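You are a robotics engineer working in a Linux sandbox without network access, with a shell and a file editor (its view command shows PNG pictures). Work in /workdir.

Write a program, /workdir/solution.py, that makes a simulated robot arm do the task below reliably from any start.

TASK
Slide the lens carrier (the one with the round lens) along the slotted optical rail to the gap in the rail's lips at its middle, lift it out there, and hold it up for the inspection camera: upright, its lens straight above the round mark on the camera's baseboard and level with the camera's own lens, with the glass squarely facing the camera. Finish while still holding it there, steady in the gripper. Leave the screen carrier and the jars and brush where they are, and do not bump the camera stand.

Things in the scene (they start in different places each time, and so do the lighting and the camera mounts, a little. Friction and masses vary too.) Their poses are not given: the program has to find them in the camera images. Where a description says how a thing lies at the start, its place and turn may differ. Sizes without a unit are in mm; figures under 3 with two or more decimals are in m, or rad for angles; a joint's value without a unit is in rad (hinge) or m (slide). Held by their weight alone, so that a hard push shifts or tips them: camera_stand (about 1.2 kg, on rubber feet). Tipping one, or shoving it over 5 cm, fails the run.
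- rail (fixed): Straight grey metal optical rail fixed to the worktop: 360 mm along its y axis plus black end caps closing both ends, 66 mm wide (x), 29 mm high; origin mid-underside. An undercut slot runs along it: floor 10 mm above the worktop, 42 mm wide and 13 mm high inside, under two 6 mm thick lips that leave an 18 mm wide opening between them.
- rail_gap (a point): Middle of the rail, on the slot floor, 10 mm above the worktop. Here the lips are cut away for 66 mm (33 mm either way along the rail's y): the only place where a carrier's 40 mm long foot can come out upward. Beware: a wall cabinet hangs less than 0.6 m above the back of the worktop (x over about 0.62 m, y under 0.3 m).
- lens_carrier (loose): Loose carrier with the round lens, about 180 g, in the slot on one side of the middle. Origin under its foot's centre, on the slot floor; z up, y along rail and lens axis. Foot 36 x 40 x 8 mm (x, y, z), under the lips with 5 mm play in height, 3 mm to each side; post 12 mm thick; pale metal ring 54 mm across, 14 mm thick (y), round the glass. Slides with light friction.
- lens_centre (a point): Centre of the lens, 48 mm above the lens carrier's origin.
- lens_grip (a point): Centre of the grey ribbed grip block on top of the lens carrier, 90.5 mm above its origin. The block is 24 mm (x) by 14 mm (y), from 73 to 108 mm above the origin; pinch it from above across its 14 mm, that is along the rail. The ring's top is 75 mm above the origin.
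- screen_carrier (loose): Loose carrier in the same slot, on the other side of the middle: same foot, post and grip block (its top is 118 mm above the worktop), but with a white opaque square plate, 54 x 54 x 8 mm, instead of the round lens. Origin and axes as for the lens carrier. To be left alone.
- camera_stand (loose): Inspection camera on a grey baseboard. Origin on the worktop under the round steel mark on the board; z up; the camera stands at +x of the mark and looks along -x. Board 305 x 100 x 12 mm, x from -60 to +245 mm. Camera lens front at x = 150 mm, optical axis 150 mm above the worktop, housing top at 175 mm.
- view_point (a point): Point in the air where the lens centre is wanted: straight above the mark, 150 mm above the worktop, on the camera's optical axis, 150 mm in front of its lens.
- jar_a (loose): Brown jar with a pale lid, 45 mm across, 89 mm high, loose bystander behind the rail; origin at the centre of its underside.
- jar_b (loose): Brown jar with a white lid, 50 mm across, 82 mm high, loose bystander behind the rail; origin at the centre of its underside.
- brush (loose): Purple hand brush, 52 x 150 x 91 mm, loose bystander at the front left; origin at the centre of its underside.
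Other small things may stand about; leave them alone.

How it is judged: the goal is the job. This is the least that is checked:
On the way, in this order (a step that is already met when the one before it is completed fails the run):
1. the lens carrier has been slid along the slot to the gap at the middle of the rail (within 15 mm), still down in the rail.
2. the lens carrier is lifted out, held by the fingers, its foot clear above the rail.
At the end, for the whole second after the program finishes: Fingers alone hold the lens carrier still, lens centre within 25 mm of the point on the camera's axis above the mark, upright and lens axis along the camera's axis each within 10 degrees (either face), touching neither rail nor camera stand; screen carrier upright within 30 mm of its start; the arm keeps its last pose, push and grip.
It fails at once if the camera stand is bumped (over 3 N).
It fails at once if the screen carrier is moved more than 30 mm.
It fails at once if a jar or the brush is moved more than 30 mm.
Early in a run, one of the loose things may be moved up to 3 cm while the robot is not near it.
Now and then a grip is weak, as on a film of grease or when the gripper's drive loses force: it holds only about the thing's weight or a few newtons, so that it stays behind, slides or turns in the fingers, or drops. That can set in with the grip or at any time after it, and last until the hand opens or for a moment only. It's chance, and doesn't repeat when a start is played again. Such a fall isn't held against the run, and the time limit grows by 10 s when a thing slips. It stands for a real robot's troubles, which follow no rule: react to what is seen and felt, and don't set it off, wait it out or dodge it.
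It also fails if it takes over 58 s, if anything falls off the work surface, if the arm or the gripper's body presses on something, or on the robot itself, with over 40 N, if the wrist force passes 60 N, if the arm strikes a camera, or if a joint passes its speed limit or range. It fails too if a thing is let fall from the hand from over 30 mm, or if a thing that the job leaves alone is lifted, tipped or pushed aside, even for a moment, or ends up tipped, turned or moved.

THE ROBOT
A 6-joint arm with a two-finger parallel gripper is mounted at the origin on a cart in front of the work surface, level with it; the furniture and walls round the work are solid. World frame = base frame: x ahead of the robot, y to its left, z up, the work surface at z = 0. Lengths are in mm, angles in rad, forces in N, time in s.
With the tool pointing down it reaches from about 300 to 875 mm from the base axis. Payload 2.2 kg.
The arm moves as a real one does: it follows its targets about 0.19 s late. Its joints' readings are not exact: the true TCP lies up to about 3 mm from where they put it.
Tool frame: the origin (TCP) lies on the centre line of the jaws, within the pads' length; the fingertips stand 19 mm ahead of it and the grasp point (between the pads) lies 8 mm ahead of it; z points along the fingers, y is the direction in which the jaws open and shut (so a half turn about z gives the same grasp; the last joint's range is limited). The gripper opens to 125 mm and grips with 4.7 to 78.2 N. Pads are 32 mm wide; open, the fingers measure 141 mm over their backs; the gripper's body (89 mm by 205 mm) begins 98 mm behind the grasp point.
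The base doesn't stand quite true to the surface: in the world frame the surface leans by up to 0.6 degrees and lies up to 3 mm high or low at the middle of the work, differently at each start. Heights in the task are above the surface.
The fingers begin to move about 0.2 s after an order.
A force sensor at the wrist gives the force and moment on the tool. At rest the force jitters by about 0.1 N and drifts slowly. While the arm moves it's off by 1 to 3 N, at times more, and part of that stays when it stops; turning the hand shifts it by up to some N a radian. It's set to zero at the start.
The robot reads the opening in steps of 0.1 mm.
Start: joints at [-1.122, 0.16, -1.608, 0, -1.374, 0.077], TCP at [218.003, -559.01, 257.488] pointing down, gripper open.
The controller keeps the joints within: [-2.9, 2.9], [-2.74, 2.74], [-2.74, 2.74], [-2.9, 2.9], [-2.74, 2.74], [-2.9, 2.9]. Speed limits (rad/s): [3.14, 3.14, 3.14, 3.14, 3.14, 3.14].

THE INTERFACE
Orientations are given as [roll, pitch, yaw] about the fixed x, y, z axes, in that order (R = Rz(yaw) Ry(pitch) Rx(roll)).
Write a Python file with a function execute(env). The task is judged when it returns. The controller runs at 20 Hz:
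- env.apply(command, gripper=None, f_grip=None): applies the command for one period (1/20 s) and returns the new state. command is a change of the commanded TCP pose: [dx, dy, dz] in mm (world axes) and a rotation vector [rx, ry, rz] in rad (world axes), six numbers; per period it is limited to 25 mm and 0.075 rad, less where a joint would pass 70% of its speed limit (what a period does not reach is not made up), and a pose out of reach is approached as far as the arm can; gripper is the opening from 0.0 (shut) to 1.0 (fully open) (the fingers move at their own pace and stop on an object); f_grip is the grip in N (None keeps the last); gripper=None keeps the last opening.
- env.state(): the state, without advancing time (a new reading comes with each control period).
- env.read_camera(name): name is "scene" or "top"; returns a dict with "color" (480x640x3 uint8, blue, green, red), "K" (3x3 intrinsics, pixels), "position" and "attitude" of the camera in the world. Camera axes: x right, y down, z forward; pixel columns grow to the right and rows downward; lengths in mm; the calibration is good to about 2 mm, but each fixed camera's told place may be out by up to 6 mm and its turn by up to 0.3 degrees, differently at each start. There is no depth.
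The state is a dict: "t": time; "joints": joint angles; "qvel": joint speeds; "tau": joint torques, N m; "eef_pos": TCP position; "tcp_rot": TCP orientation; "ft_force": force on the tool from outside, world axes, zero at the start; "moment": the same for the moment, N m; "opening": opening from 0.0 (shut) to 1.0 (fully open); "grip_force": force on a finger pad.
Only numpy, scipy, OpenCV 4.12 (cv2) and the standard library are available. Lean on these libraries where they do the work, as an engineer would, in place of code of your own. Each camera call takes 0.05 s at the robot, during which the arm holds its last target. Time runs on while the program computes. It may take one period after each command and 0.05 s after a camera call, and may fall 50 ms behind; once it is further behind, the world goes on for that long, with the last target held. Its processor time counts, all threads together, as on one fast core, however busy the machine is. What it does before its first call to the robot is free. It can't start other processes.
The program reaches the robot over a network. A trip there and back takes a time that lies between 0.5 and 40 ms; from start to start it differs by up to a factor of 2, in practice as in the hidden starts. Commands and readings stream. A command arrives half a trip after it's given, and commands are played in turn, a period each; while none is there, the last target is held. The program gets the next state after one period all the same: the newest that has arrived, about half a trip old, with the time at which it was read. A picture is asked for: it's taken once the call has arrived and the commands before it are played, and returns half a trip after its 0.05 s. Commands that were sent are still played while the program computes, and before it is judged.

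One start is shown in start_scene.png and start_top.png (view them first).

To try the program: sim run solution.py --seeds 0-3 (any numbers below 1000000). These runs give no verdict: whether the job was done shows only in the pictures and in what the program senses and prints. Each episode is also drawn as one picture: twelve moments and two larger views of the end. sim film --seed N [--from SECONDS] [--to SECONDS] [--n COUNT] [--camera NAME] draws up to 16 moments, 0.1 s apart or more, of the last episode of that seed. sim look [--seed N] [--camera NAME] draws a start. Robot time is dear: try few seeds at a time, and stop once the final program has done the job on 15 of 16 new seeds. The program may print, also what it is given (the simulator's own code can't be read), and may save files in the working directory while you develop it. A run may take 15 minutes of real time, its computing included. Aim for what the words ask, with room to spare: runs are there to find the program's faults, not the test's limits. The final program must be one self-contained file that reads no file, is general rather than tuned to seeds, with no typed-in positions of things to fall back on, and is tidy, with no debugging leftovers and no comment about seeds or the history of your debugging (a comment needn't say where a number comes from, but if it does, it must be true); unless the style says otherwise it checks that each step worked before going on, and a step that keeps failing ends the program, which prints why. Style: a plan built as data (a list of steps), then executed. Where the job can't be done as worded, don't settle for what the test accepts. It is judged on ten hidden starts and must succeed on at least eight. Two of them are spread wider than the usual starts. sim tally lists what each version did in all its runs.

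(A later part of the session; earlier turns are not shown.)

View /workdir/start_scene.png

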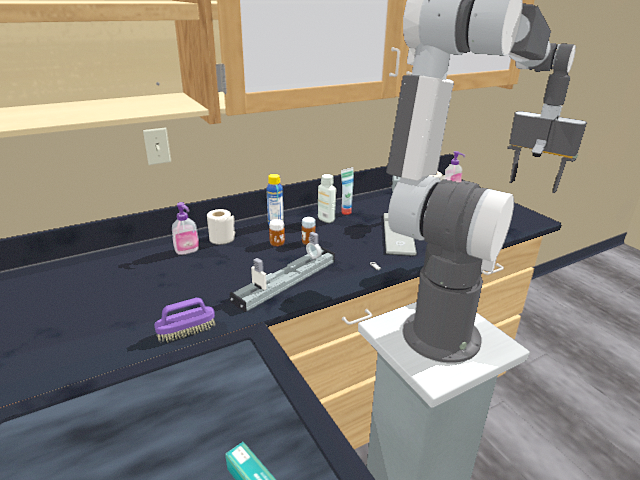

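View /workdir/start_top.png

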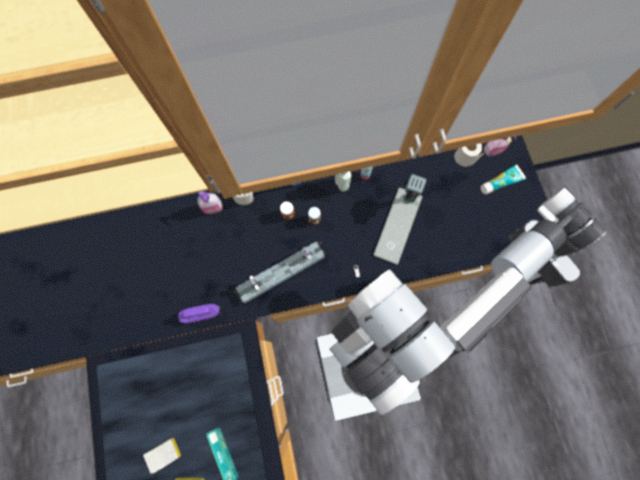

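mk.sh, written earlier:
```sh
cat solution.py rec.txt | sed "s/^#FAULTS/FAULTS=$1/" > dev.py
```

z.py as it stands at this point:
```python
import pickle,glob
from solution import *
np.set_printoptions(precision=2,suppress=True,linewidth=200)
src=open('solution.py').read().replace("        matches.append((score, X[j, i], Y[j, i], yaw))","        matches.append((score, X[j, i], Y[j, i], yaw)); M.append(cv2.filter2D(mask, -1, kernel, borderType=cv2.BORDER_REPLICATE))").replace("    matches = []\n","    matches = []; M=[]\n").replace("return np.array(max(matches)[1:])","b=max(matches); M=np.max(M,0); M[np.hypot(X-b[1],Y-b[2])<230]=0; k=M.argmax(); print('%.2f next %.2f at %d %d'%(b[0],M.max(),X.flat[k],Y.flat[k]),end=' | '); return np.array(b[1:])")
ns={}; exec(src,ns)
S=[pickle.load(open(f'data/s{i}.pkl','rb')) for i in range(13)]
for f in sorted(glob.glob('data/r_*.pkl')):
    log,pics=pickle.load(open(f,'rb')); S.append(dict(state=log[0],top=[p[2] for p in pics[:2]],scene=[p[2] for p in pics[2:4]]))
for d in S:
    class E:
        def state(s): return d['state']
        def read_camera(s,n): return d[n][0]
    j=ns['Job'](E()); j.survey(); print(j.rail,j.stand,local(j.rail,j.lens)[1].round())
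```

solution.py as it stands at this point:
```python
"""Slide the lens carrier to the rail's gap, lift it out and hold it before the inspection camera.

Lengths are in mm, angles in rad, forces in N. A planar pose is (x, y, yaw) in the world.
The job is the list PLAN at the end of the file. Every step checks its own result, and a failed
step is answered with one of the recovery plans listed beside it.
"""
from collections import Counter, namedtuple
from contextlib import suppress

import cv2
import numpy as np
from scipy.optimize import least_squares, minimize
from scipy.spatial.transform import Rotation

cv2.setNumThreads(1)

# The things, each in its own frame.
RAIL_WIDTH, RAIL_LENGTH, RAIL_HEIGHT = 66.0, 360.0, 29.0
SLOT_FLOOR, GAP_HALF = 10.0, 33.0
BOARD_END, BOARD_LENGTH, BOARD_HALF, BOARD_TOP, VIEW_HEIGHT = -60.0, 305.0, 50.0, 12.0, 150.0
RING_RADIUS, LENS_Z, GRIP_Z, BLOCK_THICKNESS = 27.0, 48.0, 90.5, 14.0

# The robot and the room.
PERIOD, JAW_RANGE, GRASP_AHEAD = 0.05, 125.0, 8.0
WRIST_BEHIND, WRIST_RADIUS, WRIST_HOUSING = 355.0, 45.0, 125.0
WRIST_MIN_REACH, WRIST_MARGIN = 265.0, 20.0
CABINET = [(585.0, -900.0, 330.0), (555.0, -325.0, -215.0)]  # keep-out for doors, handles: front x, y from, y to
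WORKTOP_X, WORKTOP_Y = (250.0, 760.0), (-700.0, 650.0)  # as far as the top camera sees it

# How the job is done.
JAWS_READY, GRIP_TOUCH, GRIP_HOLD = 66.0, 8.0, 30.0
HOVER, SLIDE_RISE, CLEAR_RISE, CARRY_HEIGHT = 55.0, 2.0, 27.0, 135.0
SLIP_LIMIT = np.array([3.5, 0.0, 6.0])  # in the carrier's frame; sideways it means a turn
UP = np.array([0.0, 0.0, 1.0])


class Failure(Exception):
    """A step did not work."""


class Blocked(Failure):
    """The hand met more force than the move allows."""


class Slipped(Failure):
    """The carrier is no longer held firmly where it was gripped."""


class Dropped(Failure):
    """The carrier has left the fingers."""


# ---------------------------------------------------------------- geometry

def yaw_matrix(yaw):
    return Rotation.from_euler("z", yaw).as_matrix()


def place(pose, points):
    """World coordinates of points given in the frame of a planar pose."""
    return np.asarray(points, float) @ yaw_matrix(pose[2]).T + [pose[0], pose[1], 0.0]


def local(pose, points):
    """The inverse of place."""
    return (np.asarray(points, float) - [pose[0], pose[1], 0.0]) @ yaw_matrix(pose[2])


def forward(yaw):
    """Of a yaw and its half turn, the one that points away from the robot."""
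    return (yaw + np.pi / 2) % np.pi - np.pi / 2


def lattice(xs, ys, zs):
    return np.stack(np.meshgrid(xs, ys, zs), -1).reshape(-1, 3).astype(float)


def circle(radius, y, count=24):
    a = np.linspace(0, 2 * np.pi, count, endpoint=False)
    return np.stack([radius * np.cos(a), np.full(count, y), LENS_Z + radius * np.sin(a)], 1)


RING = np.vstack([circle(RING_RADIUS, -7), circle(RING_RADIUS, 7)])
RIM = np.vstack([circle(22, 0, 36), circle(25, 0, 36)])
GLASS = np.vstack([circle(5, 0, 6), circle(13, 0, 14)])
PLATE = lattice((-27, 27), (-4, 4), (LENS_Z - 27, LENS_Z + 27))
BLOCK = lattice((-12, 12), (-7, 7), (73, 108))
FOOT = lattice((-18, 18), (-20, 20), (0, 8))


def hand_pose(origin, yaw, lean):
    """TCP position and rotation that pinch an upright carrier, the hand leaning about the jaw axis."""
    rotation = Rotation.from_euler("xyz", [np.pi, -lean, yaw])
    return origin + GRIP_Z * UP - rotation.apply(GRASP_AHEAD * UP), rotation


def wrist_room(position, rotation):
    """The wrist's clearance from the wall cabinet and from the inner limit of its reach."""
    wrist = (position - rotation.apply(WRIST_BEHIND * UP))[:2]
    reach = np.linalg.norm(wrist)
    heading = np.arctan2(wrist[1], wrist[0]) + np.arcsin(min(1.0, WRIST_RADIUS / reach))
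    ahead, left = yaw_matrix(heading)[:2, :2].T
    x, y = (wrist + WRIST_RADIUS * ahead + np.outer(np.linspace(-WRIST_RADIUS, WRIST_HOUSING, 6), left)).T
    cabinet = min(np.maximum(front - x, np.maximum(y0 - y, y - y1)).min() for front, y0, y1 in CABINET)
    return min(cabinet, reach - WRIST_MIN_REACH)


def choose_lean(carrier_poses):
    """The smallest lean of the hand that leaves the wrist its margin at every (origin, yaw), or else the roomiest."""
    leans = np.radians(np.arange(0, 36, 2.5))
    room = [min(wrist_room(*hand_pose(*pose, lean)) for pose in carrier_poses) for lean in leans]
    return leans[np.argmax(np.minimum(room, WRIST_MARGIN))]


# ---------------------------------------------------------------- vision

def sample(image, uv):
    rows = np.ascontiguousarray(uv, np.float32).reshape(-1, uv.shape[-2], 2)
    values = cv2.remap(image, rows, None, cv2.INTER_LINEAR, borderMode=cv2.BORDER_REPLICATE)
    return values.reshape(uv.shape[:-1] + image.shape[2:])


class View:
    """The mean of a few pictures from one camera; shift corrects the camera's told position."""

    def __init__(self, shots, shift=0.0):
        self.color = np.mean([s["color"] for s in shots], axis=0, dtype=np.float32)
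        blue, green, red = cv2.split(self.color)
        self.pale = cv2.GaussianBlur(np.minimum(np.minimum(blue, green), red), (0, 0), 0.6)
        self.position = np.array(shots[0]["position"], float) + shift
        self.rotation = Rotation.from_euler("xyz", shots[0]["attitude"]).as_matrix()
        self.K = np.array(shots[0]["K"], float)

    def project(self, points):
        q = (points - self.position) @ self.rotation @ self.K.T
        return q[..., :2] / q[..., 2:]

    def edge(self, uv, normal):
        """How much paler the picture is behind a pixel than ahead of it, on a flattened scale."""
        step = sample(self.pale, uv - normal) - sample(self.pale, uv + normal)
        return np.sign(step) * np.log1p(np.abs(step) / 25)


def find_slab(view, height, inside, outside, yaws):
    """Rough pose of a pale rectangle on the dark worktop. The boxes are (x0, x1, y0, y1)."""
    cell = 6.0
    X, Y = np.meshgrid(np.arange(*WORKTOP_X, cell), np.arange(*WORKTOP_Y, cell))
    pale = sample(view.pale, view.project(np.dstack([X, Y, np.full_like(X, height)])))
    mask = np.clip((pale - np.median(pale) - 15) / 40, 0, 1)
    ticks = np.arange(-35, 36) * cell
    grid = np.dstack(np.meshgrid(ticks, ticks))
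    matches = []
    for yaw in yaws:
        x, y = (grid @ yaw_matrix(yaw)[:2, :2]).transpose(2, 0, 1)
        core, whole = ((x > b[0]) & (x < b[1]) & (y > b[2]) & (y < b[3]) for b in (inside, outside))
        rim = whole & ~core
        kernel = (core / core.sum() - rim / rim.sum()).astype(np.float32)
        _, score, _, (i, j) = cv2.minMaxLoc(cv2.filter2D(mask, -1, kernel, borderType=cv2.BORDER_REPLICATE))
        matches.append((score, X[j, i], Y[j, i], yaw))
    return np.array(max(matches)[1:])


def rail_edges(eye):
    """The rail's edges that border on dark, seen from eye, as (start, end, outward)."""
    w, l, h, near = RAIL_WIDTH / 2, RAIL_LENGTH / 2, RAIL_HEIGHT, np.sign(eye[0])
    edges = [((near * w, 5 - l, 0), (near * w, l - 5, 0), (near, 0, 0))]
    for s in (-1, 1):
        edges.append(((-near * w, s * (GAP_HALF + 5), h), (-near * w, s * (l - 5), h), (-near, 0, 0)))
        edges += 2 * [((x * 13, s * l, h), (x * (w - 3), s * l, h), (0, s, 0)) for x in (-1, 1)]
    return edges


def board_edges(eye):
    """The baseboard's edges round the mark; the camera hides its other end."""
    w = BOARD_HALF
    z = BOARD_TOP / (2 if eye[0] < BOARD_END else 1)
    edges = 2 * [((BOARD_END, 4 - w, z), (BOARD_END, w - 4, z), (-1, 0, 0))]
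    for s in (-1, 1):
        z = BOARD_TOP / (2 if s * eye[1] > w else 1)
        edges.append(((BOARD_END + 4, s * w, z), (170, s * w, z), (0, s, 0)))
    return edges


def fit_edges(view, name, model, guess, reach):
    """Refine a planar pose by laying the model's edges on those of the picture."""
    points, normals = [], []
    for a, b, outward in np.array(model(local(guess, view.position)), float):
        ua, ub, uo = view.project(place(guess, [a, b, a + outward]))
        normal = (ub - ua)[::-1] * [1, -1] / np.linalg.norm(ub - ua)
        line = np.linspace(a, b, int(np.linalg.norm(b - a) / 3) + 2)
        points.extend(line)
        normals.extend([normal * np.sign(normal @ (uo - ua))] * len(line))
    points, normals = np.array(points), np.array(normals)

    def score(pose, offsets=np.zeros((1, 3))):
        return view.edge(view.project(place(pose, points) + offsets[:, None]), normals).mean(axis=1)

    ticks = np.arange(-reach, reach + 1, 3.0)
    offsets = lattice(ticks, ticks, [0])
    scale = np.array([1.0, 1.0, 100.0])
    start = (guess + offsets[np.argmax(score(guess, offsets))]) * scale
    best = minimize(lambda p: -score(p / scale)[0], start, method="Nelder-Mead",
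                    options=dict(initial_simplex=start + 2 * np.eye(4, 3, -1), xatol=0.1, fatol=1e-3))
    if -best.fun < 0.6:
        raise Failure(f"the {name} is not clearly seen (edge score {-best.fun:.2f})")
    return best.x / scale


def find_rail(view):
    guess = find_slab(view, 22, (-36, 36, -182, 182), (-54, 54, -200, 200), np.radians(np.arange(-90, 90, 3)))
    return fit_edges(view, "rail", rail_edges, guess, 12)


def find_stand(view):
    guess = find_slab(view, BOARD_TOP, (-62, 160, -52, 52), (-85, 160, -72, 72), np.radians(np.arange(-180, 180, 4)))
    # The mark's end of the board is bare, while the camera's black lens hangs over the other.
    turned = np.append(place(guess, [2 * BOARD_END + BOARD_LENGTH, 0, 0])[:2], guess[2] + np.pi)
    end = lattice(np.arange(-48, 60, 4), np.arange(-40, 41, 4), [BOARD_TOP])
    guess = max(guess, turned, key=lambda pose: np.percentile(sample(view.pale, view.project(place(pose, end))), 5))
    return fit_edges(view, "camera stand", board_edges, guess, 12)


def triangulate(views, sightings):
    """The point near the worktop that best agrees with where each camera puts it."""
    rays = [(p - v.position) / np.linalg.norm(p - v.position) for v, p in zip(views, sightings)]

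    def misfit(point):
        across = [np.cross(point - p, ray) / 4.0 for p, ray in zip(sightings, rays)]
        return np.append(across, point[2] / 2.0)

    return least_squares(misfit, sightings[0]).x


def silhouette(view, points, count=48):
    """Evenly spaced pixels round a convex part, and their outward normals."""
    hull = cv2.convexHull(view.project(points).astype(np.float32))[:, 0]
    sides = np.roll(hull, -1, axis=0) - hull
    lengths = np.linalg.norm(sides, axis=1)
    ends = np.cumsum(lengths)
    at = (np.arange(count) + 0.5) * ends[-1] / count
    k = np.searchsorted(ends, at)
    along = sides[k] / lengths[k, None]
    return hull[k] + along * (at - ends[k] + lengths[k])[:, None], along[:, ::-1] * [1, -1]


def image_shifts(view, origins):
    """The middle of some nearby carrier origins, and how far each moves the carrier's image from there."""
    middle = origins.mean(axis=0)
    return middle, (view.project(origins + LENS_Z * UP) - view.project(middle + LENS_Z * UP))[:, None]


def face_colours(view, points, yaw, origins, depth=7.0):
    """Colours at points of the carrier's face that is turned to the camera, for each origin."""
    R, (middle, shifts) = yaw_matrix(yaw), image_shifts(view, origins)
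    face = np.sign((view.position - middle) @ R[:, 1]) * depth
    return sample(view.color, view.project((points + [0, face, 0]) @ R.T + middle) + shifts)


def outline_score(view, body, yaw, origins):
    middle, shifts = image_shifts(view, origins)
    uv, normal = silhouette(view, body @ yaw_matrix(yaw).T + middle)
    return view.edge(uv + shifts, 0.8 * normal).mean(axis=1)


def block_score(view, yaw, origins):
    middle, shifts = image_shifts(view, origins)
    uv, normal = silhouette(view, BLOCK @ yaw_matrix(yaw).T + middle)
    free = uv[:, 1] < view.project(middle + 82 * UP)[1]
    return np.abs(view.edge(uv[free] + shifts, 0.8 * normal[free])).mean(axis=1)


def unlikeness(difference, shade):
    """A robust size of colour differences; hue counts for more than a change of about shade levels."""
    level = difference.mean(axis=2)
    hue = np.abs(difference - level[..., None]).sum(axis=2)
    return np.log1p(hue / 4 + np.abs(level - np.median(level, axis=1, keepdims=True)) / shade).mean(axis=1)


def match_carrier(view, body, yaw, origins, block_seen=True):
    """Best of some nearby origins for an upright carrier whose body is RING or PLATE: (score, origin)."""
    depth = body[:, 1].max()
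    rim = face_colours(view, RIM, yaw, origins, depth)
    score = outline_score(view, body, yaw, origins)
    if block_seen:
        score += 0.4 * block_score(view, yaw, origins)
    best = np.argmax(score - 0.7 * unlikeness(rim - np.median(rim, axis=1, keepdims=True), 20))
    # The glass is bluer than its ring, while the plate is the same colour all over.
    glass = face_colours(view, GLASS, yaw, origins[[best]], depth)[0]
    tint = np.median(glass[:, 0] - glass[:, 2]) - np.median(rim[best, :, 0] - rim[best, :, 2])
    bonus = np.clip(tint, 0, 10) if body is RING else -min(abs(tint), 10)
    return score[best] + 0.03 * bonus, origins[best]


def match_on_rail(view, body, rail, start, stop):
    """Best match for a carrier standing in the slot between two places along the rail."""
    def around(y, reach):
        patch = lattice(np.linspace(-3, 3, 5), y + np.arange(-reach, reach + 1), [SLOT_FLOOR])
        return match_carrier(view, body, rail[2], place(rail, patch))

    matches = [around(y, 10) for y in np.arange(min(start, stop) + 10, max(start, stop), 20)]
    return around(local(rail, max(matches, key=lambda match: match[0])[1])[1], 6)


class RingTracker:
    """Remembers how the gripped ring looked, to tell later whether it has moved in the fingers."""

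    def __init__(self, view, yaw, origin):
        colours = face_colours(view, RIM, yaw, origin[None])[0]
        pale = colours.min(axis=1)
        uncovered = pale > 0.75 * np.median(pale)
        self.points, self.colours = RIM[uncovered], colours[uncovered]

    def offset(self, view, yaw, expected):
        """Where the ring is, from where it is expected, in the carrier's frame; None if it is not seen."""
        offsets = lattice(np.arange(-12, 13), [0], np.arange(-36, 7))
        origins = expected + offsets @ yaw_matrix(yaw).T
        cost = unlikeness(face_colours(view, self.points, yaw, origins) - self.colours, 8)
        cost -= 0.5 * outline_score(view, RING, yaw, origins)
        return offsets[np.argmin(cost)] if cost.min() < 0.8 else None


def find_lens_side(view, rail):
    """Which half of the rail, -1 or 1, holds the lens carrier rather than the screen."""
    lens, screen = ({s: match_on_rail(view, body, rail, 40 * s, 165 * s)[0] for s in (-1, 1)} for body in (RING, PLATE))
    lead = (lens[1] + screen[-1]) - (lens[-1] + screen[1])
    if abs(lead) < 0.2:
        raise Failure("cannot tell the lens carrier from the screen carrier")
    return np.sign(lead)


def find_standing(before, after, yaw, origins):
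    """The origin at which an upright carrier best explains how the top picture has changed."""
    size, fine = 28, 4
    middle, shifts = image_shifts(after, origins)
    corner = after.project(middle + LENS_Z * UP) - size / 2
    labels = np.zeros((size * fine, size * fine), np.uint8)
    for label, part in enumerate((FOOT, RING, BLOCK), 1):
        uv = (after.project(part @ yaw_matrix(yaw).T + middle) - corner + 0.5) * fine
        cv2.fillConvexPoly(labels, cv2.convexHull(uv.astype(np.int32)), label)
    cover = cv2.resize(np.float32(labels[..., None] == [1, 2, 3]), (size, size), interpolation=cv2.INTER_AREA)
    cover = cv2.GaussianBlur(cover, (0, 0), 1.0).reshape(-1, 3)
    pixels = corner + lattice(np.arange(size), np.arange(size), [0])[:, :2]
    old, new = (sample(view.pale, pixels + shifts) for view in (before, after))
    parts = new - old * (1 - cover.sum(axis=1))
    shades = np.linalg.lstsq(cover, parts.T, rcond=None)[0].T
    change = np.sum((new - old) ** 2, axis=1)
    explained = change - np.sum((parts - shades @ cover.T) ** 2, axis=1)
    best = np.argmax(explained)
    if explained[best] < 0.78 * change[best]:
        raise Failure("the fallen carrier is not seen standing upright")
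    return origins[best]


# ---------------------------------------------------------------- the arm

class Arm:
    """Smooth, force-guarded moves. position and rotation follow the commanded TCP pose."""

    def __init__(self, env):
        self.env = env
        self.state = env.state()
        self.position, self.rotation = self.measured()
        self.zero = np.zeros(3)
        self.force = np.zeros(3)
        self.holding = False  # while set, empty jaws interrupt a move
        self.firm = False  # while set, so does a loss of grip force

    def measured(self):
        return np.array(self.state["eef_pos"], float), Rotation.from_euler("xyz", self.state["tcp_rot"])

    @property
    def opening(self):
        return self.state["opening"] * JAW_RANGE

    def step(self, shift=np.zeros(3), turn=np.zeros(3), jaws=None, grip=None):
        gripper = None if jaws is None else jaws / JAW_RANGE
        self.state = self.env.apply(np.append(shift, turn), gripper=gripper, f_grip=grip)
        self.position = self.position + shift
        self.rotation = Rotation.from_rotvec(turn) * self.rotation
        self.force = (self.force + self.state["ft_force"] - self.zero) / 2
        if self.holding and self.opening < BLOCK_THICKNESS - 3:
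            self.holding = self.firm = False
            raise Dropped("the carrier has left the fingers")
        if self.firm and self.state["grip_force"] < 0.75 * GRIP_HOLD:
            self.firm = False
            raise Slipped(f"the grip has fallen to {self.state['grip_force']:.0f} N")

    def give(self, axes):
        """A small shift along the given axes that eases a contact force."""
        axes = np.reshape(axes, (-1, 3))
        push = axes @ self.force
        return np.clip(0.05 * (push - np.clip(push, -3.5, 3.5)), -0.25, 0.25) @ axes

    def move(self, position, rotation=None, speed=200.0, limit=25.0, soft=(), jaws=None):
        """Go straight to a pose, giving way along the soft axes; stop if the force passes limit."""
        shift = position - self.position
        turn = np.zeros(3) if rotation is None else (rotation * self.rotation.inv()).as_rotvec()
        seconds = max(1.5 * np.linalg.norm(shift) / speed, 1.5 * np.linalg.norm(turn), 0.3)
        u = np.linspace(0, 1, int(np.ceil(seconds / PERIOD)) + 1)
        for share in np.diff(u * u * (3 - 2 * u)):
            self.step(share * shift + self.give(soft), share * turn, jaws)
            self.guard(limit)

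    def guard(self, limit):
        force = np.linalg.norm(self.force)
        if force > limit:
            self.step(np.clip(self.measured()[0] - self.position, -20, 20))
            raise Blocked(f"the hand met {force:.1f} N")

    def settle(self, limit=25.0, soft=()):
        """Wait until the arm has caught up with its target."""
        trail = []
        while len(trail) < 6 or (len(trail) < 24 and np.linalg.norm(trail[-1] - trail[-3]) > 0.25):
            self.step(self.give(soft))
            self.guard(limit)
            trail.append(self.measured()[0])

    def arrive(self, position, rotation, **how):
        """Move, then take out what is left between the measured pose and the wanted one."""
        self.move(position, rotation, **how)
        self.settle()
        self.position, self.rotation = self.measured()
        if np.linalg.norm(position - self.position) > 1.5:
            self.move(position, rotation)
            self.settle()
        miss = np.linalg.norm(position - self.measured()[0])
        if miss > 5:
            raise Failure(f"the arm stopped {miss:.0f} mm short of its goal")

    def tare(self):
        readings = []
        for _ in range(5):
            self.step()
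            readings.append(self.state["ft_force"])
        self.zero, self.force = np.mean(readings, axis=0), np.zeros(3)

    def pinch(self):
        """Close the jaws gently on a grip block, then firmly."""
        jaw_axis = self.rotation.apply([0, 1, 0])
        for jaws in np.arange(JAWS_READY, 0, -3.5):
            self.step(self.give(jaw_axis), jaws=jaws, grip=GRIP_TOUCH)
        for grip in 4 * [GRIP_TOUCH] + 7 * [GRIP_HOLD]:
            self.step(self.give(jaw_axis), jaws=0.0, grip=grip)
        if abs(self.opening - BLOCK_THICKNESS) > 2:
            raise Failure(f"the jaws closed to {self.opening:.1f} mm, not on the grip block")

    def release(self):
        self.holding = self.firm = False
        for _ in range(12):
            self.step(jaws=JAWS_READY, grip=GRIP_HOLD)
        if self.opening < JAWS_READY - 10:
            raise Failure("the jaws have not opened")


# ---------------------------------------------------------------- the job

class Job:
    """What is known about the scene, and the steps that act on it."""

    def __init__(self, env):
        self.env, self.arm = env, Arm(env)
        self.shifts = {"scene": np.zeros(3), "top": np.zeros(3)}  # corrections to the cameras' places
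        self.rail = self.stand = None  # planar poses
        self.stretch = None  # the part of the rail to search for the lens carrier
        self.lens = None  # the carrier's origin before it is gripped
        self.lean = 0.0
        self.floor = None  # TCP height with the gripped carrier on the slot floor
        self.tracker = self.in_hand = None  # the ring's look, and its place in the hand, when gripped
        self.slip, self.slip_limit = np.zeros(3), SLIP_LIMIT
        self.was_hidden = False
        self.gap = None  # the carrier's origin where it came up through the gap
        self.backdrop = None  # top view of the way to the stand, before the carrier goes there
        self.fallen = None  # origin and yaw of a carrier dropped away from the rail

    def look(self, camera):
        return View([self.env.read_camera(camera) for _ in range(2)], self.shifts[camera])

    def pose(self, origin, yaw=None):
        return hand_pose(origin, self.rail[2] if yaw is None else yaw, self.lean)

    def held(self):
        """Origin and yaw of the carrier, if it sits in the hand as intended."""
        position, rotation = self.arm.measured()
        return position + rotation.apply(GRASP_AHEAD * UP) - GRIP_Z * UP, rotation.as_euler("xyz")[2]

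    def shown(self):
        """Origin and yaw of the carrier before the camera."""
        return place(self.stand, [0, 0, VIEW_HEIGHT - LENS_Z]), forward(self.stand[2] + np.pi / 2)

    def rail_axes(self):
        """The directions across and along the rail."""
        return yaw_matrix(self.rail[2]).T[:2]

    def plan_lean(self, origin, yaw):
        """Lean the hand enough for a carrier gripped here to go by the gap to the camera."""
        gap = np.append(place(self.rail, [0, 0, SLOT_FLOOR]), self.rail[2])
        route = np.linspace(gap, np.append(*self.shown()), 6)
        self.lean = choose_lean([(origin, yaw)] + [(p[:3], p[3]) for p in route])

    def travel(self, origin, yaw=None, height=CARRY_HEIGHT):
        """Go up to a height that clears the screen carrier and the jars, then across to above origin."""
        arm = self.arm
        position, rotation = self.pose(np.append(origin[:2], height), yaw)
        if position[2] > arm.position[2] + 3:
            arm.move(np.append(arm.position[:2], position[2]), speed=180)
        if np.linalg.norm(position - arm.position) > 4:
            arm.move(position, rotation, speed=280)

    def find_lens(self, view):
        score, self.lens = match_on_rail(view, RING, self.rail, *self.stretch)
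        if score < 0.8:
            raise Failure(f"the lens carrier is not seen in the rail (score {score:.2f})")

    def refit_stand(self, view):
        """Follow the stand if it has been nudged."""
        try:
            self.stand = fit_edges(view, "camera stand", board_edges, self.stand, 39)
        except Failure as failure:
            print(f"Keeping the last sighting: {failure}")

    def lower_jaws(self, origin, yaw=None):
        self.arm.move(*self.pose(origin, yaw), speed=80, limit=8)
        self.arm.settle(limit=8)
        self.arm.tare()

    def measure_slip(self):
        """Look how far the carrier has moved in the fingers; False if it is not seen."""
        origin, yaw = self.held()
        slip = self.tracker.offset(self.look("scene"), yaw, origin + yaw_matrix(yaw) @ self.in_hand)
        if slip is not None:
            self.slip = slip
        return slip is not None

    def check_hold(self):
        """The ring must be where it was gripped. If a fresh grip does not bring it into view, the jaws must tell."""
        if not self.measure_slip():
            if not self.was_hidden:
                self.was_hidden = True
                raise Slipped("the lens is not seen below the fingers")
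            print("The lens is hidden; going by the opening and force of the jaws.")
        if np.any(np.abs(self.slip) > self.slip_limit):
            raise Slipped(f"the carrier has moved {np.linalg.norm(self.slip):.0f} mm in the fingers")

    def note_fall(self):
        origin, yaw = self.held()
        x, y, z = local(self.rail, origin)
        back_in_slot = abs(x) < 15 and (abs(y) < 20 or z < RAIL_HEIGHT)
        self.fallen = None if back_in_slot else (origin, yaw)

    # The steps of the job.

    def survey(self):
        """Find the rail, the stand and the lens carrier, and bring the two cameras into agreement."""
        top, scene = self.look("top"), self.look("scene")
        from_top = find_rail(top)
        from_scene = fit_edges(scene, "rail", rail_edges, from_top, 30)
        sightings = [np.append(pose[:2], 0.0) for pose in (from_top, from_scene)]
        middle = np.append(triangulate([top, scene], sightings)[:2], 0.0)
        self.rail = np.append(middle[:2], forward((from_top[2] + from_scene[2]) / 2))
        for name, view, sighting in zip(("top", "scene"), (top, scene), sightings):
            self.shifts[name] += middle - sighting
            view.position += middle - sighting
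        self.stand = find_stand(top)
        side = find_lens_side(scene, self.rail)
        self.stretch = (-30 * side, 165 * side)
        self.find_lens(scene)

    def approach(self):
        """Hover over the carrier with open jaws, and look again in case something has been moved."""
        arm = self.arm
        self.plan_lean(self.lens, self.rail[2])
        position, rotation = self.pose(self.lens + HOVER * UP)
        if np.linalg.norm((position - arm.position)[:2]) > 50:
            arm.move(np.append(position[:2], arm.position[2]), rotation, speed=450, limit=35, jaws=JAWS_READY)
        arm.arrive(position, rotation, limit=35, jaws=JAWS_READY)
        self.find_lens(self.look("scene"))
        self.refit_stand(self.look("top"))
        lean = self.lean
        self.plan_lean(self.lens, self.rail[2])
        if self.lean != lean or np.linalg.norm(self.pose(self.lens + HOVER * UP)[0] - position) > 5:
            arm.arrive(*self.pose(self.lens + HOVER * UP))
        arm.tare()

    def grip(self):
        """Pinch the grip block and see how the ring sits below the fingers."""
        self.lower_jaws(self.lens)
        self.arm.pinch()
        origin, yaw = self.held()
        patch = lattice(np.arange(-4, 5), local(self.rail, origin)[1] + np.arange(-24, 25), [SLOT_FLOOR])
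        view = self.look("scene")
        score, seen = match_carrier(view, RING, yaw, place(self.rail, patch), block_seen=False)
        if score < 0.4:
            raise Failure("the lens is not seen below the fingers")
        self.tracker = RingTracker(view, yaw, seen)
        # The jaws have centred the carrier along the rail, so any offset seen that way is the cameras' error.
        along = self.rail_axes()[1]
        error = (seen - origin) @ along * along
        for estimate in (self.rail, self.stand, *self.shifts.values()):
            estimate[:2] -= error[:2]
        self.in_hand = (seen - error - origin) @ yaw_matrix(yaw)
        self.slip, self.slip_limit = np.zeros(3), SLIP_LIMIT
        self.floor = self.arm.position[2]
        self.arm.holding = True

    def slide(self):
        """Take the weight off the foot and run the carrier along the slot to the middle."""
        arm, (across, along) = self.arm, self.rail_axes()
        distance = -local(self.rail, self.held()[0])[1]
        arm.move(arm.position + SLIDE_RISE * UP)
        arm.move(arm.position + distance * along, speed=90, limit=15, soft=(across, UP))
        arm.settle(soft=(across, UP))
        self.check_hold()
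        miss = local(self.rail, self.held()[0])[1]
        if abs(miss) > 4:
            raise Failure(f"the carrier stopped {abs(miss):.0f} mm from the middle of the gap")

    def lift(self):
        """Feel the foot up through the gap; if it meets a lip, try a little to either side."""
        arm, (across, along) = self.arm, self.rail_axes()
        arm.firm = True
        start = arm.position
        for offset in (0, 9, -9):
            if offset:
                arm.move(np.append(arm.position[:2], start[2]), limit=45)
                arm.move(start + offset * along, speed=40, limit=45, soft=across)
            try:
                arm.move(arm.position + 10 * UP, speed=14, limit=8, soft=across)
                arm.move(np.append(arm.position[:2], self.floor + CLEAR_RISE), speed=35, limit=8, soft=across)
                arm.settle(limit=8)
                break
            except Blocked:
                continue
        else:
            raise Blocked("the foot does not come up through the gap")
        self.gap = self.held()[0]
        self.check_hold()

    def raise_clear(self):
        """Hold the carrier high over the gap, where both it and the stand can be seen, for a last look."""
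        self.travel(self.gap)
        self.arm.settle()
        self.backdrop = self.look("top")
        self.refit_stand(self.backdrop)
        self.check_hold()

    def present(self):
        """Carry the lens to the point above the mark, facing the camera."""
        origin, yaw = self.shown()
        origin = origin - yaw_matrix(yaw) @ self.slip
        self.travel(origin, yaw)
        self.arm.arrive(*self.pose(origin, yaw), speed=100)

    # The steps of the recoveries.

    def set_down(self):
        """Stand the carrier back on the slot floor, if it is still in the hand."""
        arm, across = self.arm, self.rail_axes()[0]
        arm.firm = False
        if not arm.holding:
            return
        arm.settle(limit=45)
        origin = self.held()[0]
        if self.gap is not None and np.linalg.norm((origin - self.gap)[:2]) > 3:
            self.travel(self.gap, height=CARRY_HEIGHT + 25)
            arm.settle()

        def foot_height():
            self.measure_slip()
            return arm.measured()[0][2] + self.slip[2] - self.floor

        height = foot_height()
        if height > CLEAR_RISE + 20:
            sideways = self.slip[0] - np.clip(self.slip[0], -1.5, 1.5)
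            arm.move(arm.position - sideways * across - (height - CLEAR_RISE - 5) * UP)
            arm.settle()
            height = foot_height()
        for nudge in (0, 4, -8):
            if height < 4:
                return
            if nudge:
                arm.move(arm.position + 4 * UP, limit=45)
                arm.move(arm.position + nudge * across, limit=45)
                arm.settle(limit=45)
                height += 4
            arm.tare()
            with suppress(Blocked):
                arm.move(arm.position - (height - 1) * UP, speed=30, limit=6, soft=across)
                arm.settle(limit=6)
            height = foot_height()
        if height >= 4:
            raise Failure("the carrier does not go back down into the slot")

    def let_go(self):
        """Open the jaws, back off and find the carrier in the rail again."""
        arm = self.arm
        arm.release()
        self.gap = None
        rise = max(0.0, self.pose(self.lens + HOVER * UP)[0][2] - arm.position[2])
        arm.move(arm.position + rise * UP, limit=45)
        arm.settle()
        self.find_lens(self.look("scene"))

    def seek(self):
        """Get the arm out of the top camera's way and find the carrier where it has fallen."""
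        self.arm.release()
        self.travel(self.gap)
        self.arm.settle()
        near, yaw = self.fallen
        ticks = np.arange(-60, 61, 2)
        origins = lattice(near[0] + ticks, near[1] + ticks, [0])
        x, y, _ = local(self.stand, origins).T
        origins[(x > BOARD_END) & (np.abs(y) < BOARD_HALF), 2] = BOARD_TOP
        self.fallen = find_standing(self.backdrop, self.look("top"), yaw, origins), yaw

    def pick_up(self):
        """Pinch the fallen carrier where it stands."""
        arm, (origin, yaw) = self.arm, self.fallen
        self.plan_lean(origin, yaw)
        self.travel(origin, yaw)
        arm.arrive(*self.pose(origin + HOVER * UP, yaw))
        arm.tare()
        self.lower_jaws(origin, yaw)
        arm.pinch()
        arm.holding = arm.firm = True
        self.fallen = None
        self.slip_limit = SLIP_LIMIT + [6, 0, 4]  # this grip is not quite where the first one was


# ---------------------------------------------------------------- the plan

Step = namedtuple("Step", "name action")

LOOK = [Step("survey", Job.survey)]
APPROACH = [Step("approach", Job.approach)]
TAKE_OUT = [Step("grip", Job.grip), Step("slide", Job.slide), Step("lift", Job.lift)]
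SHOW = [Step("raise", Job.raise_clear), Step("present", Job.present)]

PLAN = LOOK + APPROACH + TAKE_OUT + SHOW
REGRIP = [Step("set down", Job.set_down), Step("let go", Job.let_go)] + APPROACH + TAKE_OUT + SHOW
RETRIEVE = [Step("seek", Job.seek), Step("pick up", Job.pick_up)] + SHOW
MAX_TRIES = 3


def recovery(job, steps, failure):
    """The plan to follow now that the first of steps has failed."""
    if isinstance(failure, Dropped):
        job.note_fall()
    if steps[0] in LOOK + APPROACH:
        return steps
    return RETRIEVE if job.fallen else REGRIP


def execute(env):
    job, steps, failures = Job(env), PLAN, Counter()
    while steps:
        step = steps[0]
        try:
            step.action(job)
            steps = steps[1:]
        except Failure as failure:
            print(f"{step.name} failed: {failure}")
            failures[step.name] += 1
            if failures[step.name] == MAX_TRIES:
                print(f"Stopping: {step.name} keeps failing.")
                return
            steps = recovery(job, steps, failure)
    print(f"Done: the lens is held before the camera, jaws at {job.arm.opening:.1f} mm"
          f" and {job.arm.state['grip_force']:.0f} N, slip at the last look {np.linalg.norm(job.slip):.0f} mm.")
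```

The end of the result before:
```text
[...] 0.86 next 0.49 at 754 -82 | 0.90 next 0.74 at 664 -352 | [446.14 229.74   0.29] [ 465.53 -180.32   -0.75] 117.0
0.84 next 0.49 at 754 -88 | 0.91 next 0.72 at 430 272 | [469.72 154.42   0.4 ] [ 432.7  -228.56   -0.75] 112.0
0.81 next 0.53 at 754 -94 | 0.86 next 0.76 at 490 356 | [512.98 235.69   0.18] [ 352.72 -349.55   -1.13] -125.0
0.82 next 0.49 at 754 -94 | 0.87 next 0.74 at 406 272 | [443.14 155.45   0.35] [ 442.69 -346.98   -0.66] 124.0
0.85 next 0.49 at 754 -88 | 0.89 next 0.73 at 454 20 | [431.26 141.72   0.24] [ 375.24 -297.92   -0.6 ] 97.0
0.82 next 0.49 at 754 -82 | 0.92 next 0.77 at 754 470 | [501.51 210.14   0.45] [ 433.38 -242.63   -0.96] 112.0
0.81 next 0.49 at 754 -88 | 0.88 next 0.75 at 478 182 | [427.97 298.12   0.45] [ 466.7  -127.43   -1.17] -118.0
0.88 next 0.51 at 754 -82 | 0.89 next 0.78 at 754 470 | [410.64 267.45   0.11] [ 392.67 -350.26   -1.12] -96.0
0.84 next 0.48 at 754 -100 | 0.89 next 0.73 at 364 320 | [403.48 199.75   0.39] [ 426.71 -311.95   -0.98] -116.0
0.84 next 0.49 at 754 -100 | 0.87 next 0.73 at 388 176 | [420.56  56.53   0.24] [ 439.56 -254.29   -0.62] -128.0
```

```bash
cd /workdir; python3 - <<'E'
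s=open('solution.py').read()
def rep(a,b):
    global s
    assert s.count(a)==1,a
    s=s.replace(a,b)
rep('''def find_slab(view, height, inside, outside, yaws):
    """Rough pose of a pale rectangle on the dark worktop. The boxes are (x0, x1, y0, y1)."""''','''def find_slab(view, height, inside, outside, yaws, rail=None):
    """Rough pose of a pale rectangle on the dark worktop, other than rail. The boxes are (x0, x1, y0, y1)."""''')
rep('''    pale = sample(view.pale, view.project(np.dstack([X, Y, np.full_like(X, height)])))
    mask = np.clip((pale - np.median(pale) - 15) / 40, 0, 1)
''','''    points = np.dstack([X, Y, np.full_like(X, height)])
    pale = sample(view.pale, view.project(points))
    mask = np.clip((pale - np.median(pale) - 15) / 40, 0, 1)
    if rail is not None:
        mask[np.all(np.abs(local(rail, points)[..., :2]) < np.array([RAIL_WIDTH, RAIL_LENGTH]) / 2 + 10, axis=2)] = 0
''')
rep('''        _, score, _, (i, j) = cv2.minMaxLoc(cv2.filter2D(mask, -1, kernel, borderType=cv2.BORDER_REPLICATE))
''','''        response = cv2.filter2D(mask, -1, kernel, borderType=cv2.BORDER_REPLICATE)
        _, score, _, (i, j) = cv2.minMaxLoc(response, np.uint8(X < WORKTOP_X[1] - 90))
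''')
rep('''def find_stand(view):
    guess = find_slab(view, BOARD_TOP, (-62, 160, -52, 52), (-85, 160, -72, 72), np.radians(np.arange(-180, 180, 4)))''','''def find_stand(view, rail):
    yaws = np.radians(np.arange(-180, 180, 4))
    guess = find_slab(view, BOARD_TOP, (-62, 160, -52, 52), (-85, 160, -72, 72), yaws, rail)''')
rep('find_stand(top)','find_stand(top, self.rail)')
open('solution.py','w').write(s)
E
sed -i 's/M\[np.hypot(X-b\[1\],Y-b\[2\])<230\]=0;/M[(np.hypot(X-b[1],Y-b[2])<300)|(X>=670)]=0;/' z.py; python3 z.py; awk 'length>120' solution.py
```

```text
0.86 next 0.48 at 484 -322 | 0.90 next 0.58 at 622 -460 | [438.53  77.45   0.32] [ 386.4  -281.53   -0.63] -111.0
0.89 next 0.48 at 508 -220 | 0.90 next 0.58 at 580 -382 | [423.7  254.99   0.16] [ 434.96 -124.73   -1.05] 120.0
0.82 next 0.46 at 502 -304 | 0.89 next 0.63 at 628 -400 | [509.03 170.8    0.11] [ 410.45 -198.46   -0.77] -96.0
0.84 next 0.48 at 478 -376 | 0.89 next 0.56 at 616 -466 | [463.78 271.4    0.42] [ 386.11 -273.01   -0.69] 107.0
0.83 next 0.46 at 514 -334 | 0.88 next 0.60 at 250 74 | [469.13 172.24   0.13] [ 432.54 -253.56   -0.62] -101.0
0.84 next 0.45 at 460 -424 | 0.91 next 0.54 at 616 -526 | [394.47 153.69   0.22] [ 381.29 -335.74   -0.67] 105.0
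0.88 next 0.48 at 568 -388 | 0.88 next 0.45 at 250 -172 | [419.87 162.79   0.47] [ 508.81 -366.82   -0.65] 115.0
0.86 next 0.44 at 580 -310 | 0.89 next 0.53 at 250 -184 | [470.13 105.36   0.36] [ 548.25 -260.05   -0.75] 106.0
0.85 next 0.46 at 538 -334 | 0.88 next 0.56 at 664 -430 | [501.09 162.7    0.42] [ 444.96 -227.88   -0.71] -126.0
0.87 next 0.46 at 598 -394 | 0.87 next 0.56 at 256 -190 | [499.13 149.14   0.41] [ 533.04 -378.07   -0.62] -125.0
0.89 next 0.47 at 526 -340 | 0.91 next 0.60 at 658 -436 | [473.91 148.58   0.15] [ 431.36 -241.94   -0.7 ] -113.0
0.88 next 0.46 at 436 -400 | 0.89 next 0.64 at 526 -622 | [410.62 267.46   0.11] [ 392.71 -350.57   -1.12] -96.0
0.83 next 0.47 at 478 -430 | 0.87 next 0.61 at 598 -634 | [513.68 165.8    0.18] [ 425.11 -391.51   -0.89] 112.0
0.87 next 0.49 at 490 -238 | 0.87 next 0.57 at 556 -400 | [427.38 111.43   0.48] [ 417.54 -143.05   -1.1 ] 122.0
0.89 next 0.45 at 436 -394 | 0.80 next 0.48 at 250 62 | [420.02  69.74   0.21] [ 360.74 -270.28    5.38] 94.0
0.84 next 0.43 at 424 -454 | 0.90 next 0.61 at 250 74 | [466.2   91.26   0.45] [ 359.   -330.     -1.01] -102.0
0.85 next 0.46 at 538 -334 | 0.88 next 0.56 at 664 -430 | [501.   162.7    0.42] [ 445.   -228.01   -0.71] -125.0
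0.83 next 0.48 at 472 -400 | 0.88 next 0.51 at 622 -574 | [447.12  79.32   0.4 ] [ 412.55 -367.44   -0.77] -121.0
0.83 next 0.44 at 454 -364 | 0.90 next 0.58 at 520 -514 | [507.65 177.22   0.15] [ 376.26 -252.16   -1.07] -105.0
0.87 next 0.46 at 598 -394 | 0.87 next 0.55 at 256 -190 | [499.16 149.25   0.41] [ 533.08 -378.02   -0.61] -125.0
0.86 next 0.44 at 580 -310 | 0.89 next 0.54 at 250 -184 | [470.08 105.55   0.36] [ 548.46 -260.15   -0.75] 106.0
0.90 next 0.47 at 544 -292 | 0.90 next 0.55 at 250 80 | [429.93 155.64   0.25] [ 453.64 -186.99   -0.73] -96.0
0.83 next 0.42 at 532 -376 | 0.90 next 0.61 at 610 -508 | [427.79 140.55   0.21] [ 436.78 -267.02   -0.97] -118.0
0.88 next 0.48 at 568 -388 | 0.88 next 0.44 at 250 -172 | [419.98 162.74   0.47] [ 509.09 -367.05   -0.65] 115.0
0.89 next 0.47 at 526 -340 | 0.91 next 0.60 at 658 -436 | [473.81 148.66   0.15] [ 431.48 -241.79   -0.7 ] -112.0
0.86 next 0.47 at 562 -280 | 0.90 next 0.45 at 664 -406 | [446.14 229.74   0.29] [ 465.53 -180.32   -0.75] 117.0
0.84 next 0.45 at 508 -316 | 0.91 next 0.58 at 652 -430 | [469.72 154.42   0.4 ] [ 432.7  -228.56   -0.75] 112.0
0.81 next 0.45 at 424 -478 | 0.86 next 0.58 at 472 -622 | [512.98 235.69   0.18] [ 352.72 -349.55   -1.13] -125.0
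0.82 next 0.46 at 520 -436 | 0.87 next 0.48 at 664 -568 | [443.14 155.45   0.35] [ 442.69 -346.98   -0.66] 124.0
0.85 next 0.47 at 478 -340 | 0.89 next 0.60 at 610 -472 | [431.26 141.72   0.24] [ 375.24 -297.92   -0.6 ] 97.0
0.82 next 0.45 at 532 -358 | 0.92 next 0.62 at 604 -490 | [501.51 210.14   0.45] [ 433.38 -242.63   -0.96] 112.0
0.81 next 0.48 at 532 -226 | 0.88 next 0.55 at 250 -472 | [427.97 298.12   0.45] [ 466.7  -127.43   -1.17] -118.0
0.88 next 0.46 at 436 -400 | 0.89 next 0.64 at 526 -622 | [410.64 267.45   0.11] [ 392.67 -350.26   -1.12] -96.0
0.84 next 0.45 at 340 644 | 0.89 next 0.57 at 604 -550 | [403.48 199.75   0.39] [ 426.71 -311.95   -0.98] -116.0
0.84 next 0.45 at 544 -358 | 0.87 next 0.61 at 250 68 | [420.56  56.53   0.24] [ 439.56 -254.29   -0.62] -128.0
```

```bash
cd /workdir; sed -i 's/board_edges, self.stand, 39)/board_edges, self.stand, 48)/' solution.py; sim run solution.py --seeds 200 | grep -v -e drawn -e printed; sim run solution.py --seeds 300-315 | grep -v -e drawn -e printed | sed 's/peaks (forces.*limit)://'
```

```text
seed 200: ran (35.68 s, 0.29 s of it while the program computed)
  peaks (forces smoothed over 0.04 s; joint_speed as a share of its limit): {'wrist_N': 22.92, 'joint_speed': 0.37}
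    lift failed: the grip has fallen to 11 N
    Done: the lens is held before the camera, jaws at 13.8 mm and 30 N, slip at the last look 2 mm.
1 run
seed 300: ran (19.04 s, 0.28 s of it while the program computed)
   {'wrist_N': 2.48, 'joint_speed': 0.33}
    Done: the lens is held before the camera, jaws at 13.8 mm and 30 N, slip at the last look 1 mm.
seed 301: ran (21.29 s, 0.29 s of it while the program computed)
   {'wrist_N': 3.1, 'joint_speed': 0.49}
    Done: the lens is held before the camera, jaws at 13.8 mm and 30 N, slip at the last look 1 mm.
seed 302: ran (28.37 s, 0.28 s of it while the program computed)
   {'wrist_N': 2.58, 'joint_speed': 0.31}
    lift failed: the grip has fallen to 8 N
    Done: the lens is held before the camera, jaws at 13.8 mm and 30 N, slip at the last look 0 mm.
seed 303: ran (29.13 s, 0.25 s of it while the program computed)
   {'wrist_N': 3.14, 'joint_speed': 0.36}
    lift failed: the grip has fallen to 16 N
    Done: the lens is held before the camera, jaws at 13.8 mm and 30 N, slip at the last look 0 mm.
seed 304: ran (20.57 s, 0.29 s of it while the program computed)
   {'wrist_N': 2.71, 'joint_speed': 0.31}
    Done: the lens is held before the camera, jaws at 13.8 mm and 30 N, slip at the last look 0 mm.
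seed 305: ran (20.79 s, 0.26 s of it while the program computed)
   {'wrist_N': 2.93, 'joint_speed': 0.28}
    Done: the lens is held before the camera, jaws at 13.8 mm and 30 N, slip at the last look 2 mm.
seed 306: ran (20.72 s, 0.25 s of it while the program computed)
   {'wrist_N': 2.57, 'joint_speed': 0.27}
    Done: the lens is held before the camera, jaws at 13.8 mm and 30 N, slip at the last look 0 mm.
seed 307: ran (20.75 s, 0.3 s of it while the program computed)
   {'wrist_N': 2.86, 'joint_speed': 0.33}
    Done: the lens is held before the camera, jaws at 13.8 mm and 30 N, slip at the last look 2 mm.
seed 308: ran (20.97 s, 0.28 s of it while the program computed)
   {'wrist_N': 3.76, 'joint_speed': 0.47}
    Done: the lens is held before the camera, jaws at 13.8 mm and 30 N, slip at the last look 2 mm.
seed 309: ran (20.93 s, 0.37 s of it while the program computed)
   {'wrist_N': 3.54, 'joint_speed': 0.35}
    Done: the lens is held before the camera, jaws at 13.8 mm and 30 N, slip at the last look 0 mm.
seed 310: ran (20.04 s, 0.32 s of it while the program computed)
   {'wrist_N': 3.8, 'joint_speed': 0.39}
    Done: the lens is held before the camera, jaws at 13.8 mm and 30 N, slip at the last look 2 mm.
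seed 311: ran (22.42 s, 0.28 s of it while the program computed)
   {'wrist_N': 3.17, 'joint_speed': 0.41}
    Done: the lens is held before the camera, jaws at 13.8 mm and 30 N, slip at the last look 2 mm.
seed 312: ran (20.17 s, 0.27 s of it while the program computed)
   {'wrist_N': 3.14, 'joint_speed': 0.46}
    Done: the lens is held before the camera, jaws at 13.8 mm and 30 N, slip at the last look 3 mm.
seed 313: ran (20.75 s, 0.28 s of it while the program computed)
   {'wrist_N': 3.08, 'joint_speed': 0.43}
    Done: the lens is held before the camera, jaws at 13.8 mm and 30 N, slip at the last look 1 mm.
seed 314: ran (21.03 s, 0.27 s of it while the program computed)
   {'wrist_N': 3.5, 'joint_speed': 0.32}
    Done: the lens is held before the camera, jaws at 13.8 mm and 30 N, slip at the last look 2 mm.
seed 315: ran (20.61 s, 0.28 s of it while the program computed)
   {'wrist_N': 3.5, 'joint_speed': 0.42}
    Done: the lens is held before the camera, jaws at 13.8 mm and 30 N, slip at the last look 0 mm.
16 run
```

```bash
cd /workdir; sim film --seed 200 --from 11 --to 24 --n 16 --camera scene; ls -t pics | head -20; sim tally; cp $(ls -t pics/film_*_311.png|head -1) pics/a.png; cp pics/$(ls -t pics | grep 200 | head -1) pics/b.png
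```

View /workdir/pics/b.png

View /workdir/pics/a.png

```text
picture: /workdir/pics/part_0_200.png
part_0_200.png
film_80_315.png
film_80_314.png
film_80_313.png
film_80_312.png
film_80_311.png
film_80_310.png
film_80_309.png
film_80_308.png
film_80_307.png
film_80_306.png
film_80_305.png
film_80_304.png
film_80_303.png
film_80_302.png
film_80_301.png
film_80_300.png
film_64_200.png
z.png
film_62_215.png
version 1, cap.py: 1 runs, on seeds 0; peak wrist force 0 N, highest fall 0 mm, largest shift of a thing to be left alone 0 mm
version 2, cap.py: 12 runs, on seeds 1-11,200; peak wrist force 1 N, highest fall 0 mm, largest shift of a thing to be left alone 0 mm
version 3, ex.py: 1 runs, on seeds 0; peak wrist force 2 N, highest fall 0 mm, largest shift of a thing to be left alone 0 mm
version 4, dev.py: 4 runs, on seeds 6-9; peak wrist force 3 N, highest fall 3 mm, largest shift of a thing to be left alone 0 mm
version 5, dev.py: 8 runs, on seeds 10-17; peak wrist force 7 N, highest fall 0 mm, largest shift of a thing to be left alone 0 mm
version 6, dev.py: 3 runs, on seeds 13,15-16; peak wrist force 4 N, highest fall 101 mm, largest shift of a thing to be left alone 0 mm
version 7, dev.py: 6 runs, on seeds 12-17; peak wrist force 25 N, highest fall 90 mm, largest shift of a thing to be left alone 0 mm
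version 8, dev.py: 2 runs, on seeds 9,13; peak wrist force 4 N, highest fall 28 mm, largest shift of a thing to be left alone 0 mm
version 9, dev.py: 10 runs, on seeds 100-109; peak wrist force 4 N, highest fall 0 mm, largest shift of a thing to be left alone 0 mm
version 10, solution.py: 16 runs, on seeds 200-215; peak wrist force 8 N, highest fall 0 mm, largest shift of a thing to be left alone 0 mm
version 11, solution.py as it stands: 17 runs, on seeds 200,300-315; peak wrist force 23 N, highest fall 0 mm, largest shift of a thing to be left alone 0 mm
```

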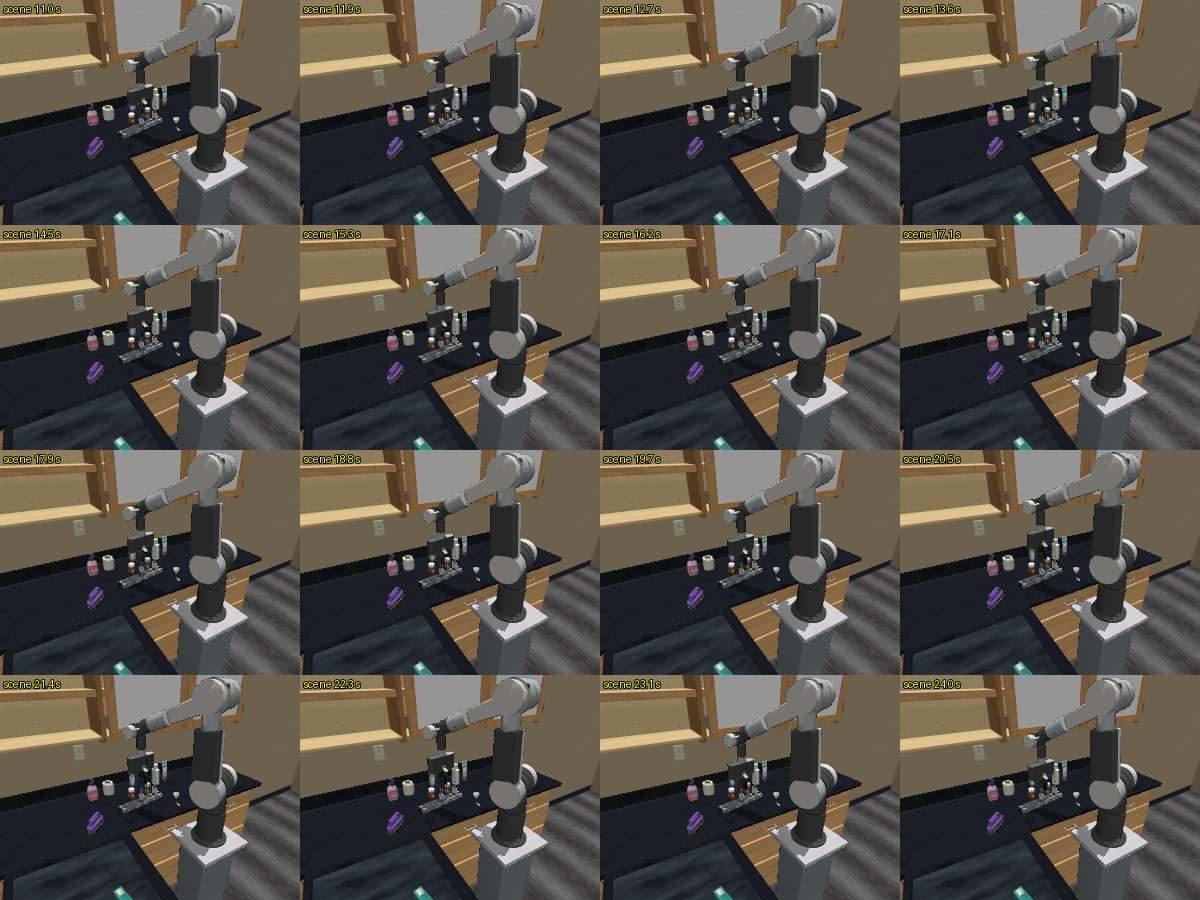

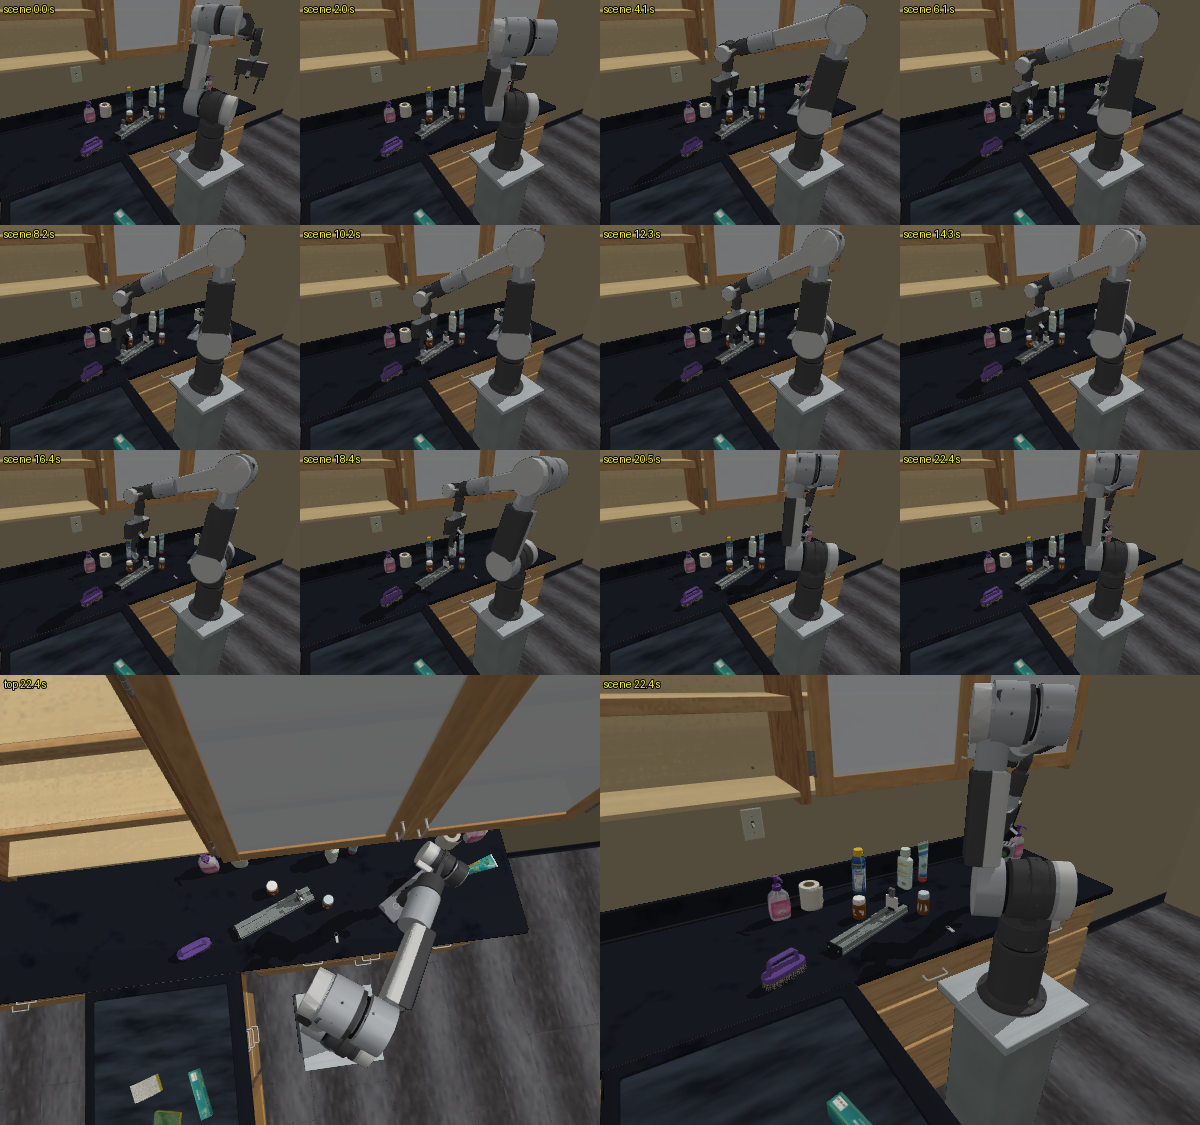

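```bash
cd /workdir; grep -n -i -e 'print(' -e seed -e 'open(' -e pickle solution.py; python3 -m pyflakes solution.py 2>&1 | head -3; wc -l solution.py; mkdir -p dev; mv cap.py ex.py vis.py z.py z3.py t1.py t2.py pl.py sh.py ov.py ds.py dev.py rec.txt drop.txt mk.sh data dev/; rm -rf __pycache__; ls; sim tally | tail -1
```

```text
524:            print(f"Keeping the last sighting: {failure}")
545:            print("The lens is hidden; going by the opening and force of the jaws.")
766:            print(f"{step.name} failed: {failure}")
769:                print(f"Stopping: {step.name} keeps failing.")
772:    print(f"Done: the lens is held before the camera, jaws at {job.arm.opening:.1f} mm"
773 solution.py
dev
pics
solution.py
start_scene.png
start_top.png
version 11, solution.py as it stands: 17 runs, on seeds 200,300-315; peak wrist force 23 N, highest fall 0 mm, largest shift of a thing to be left alone 0 mm
```

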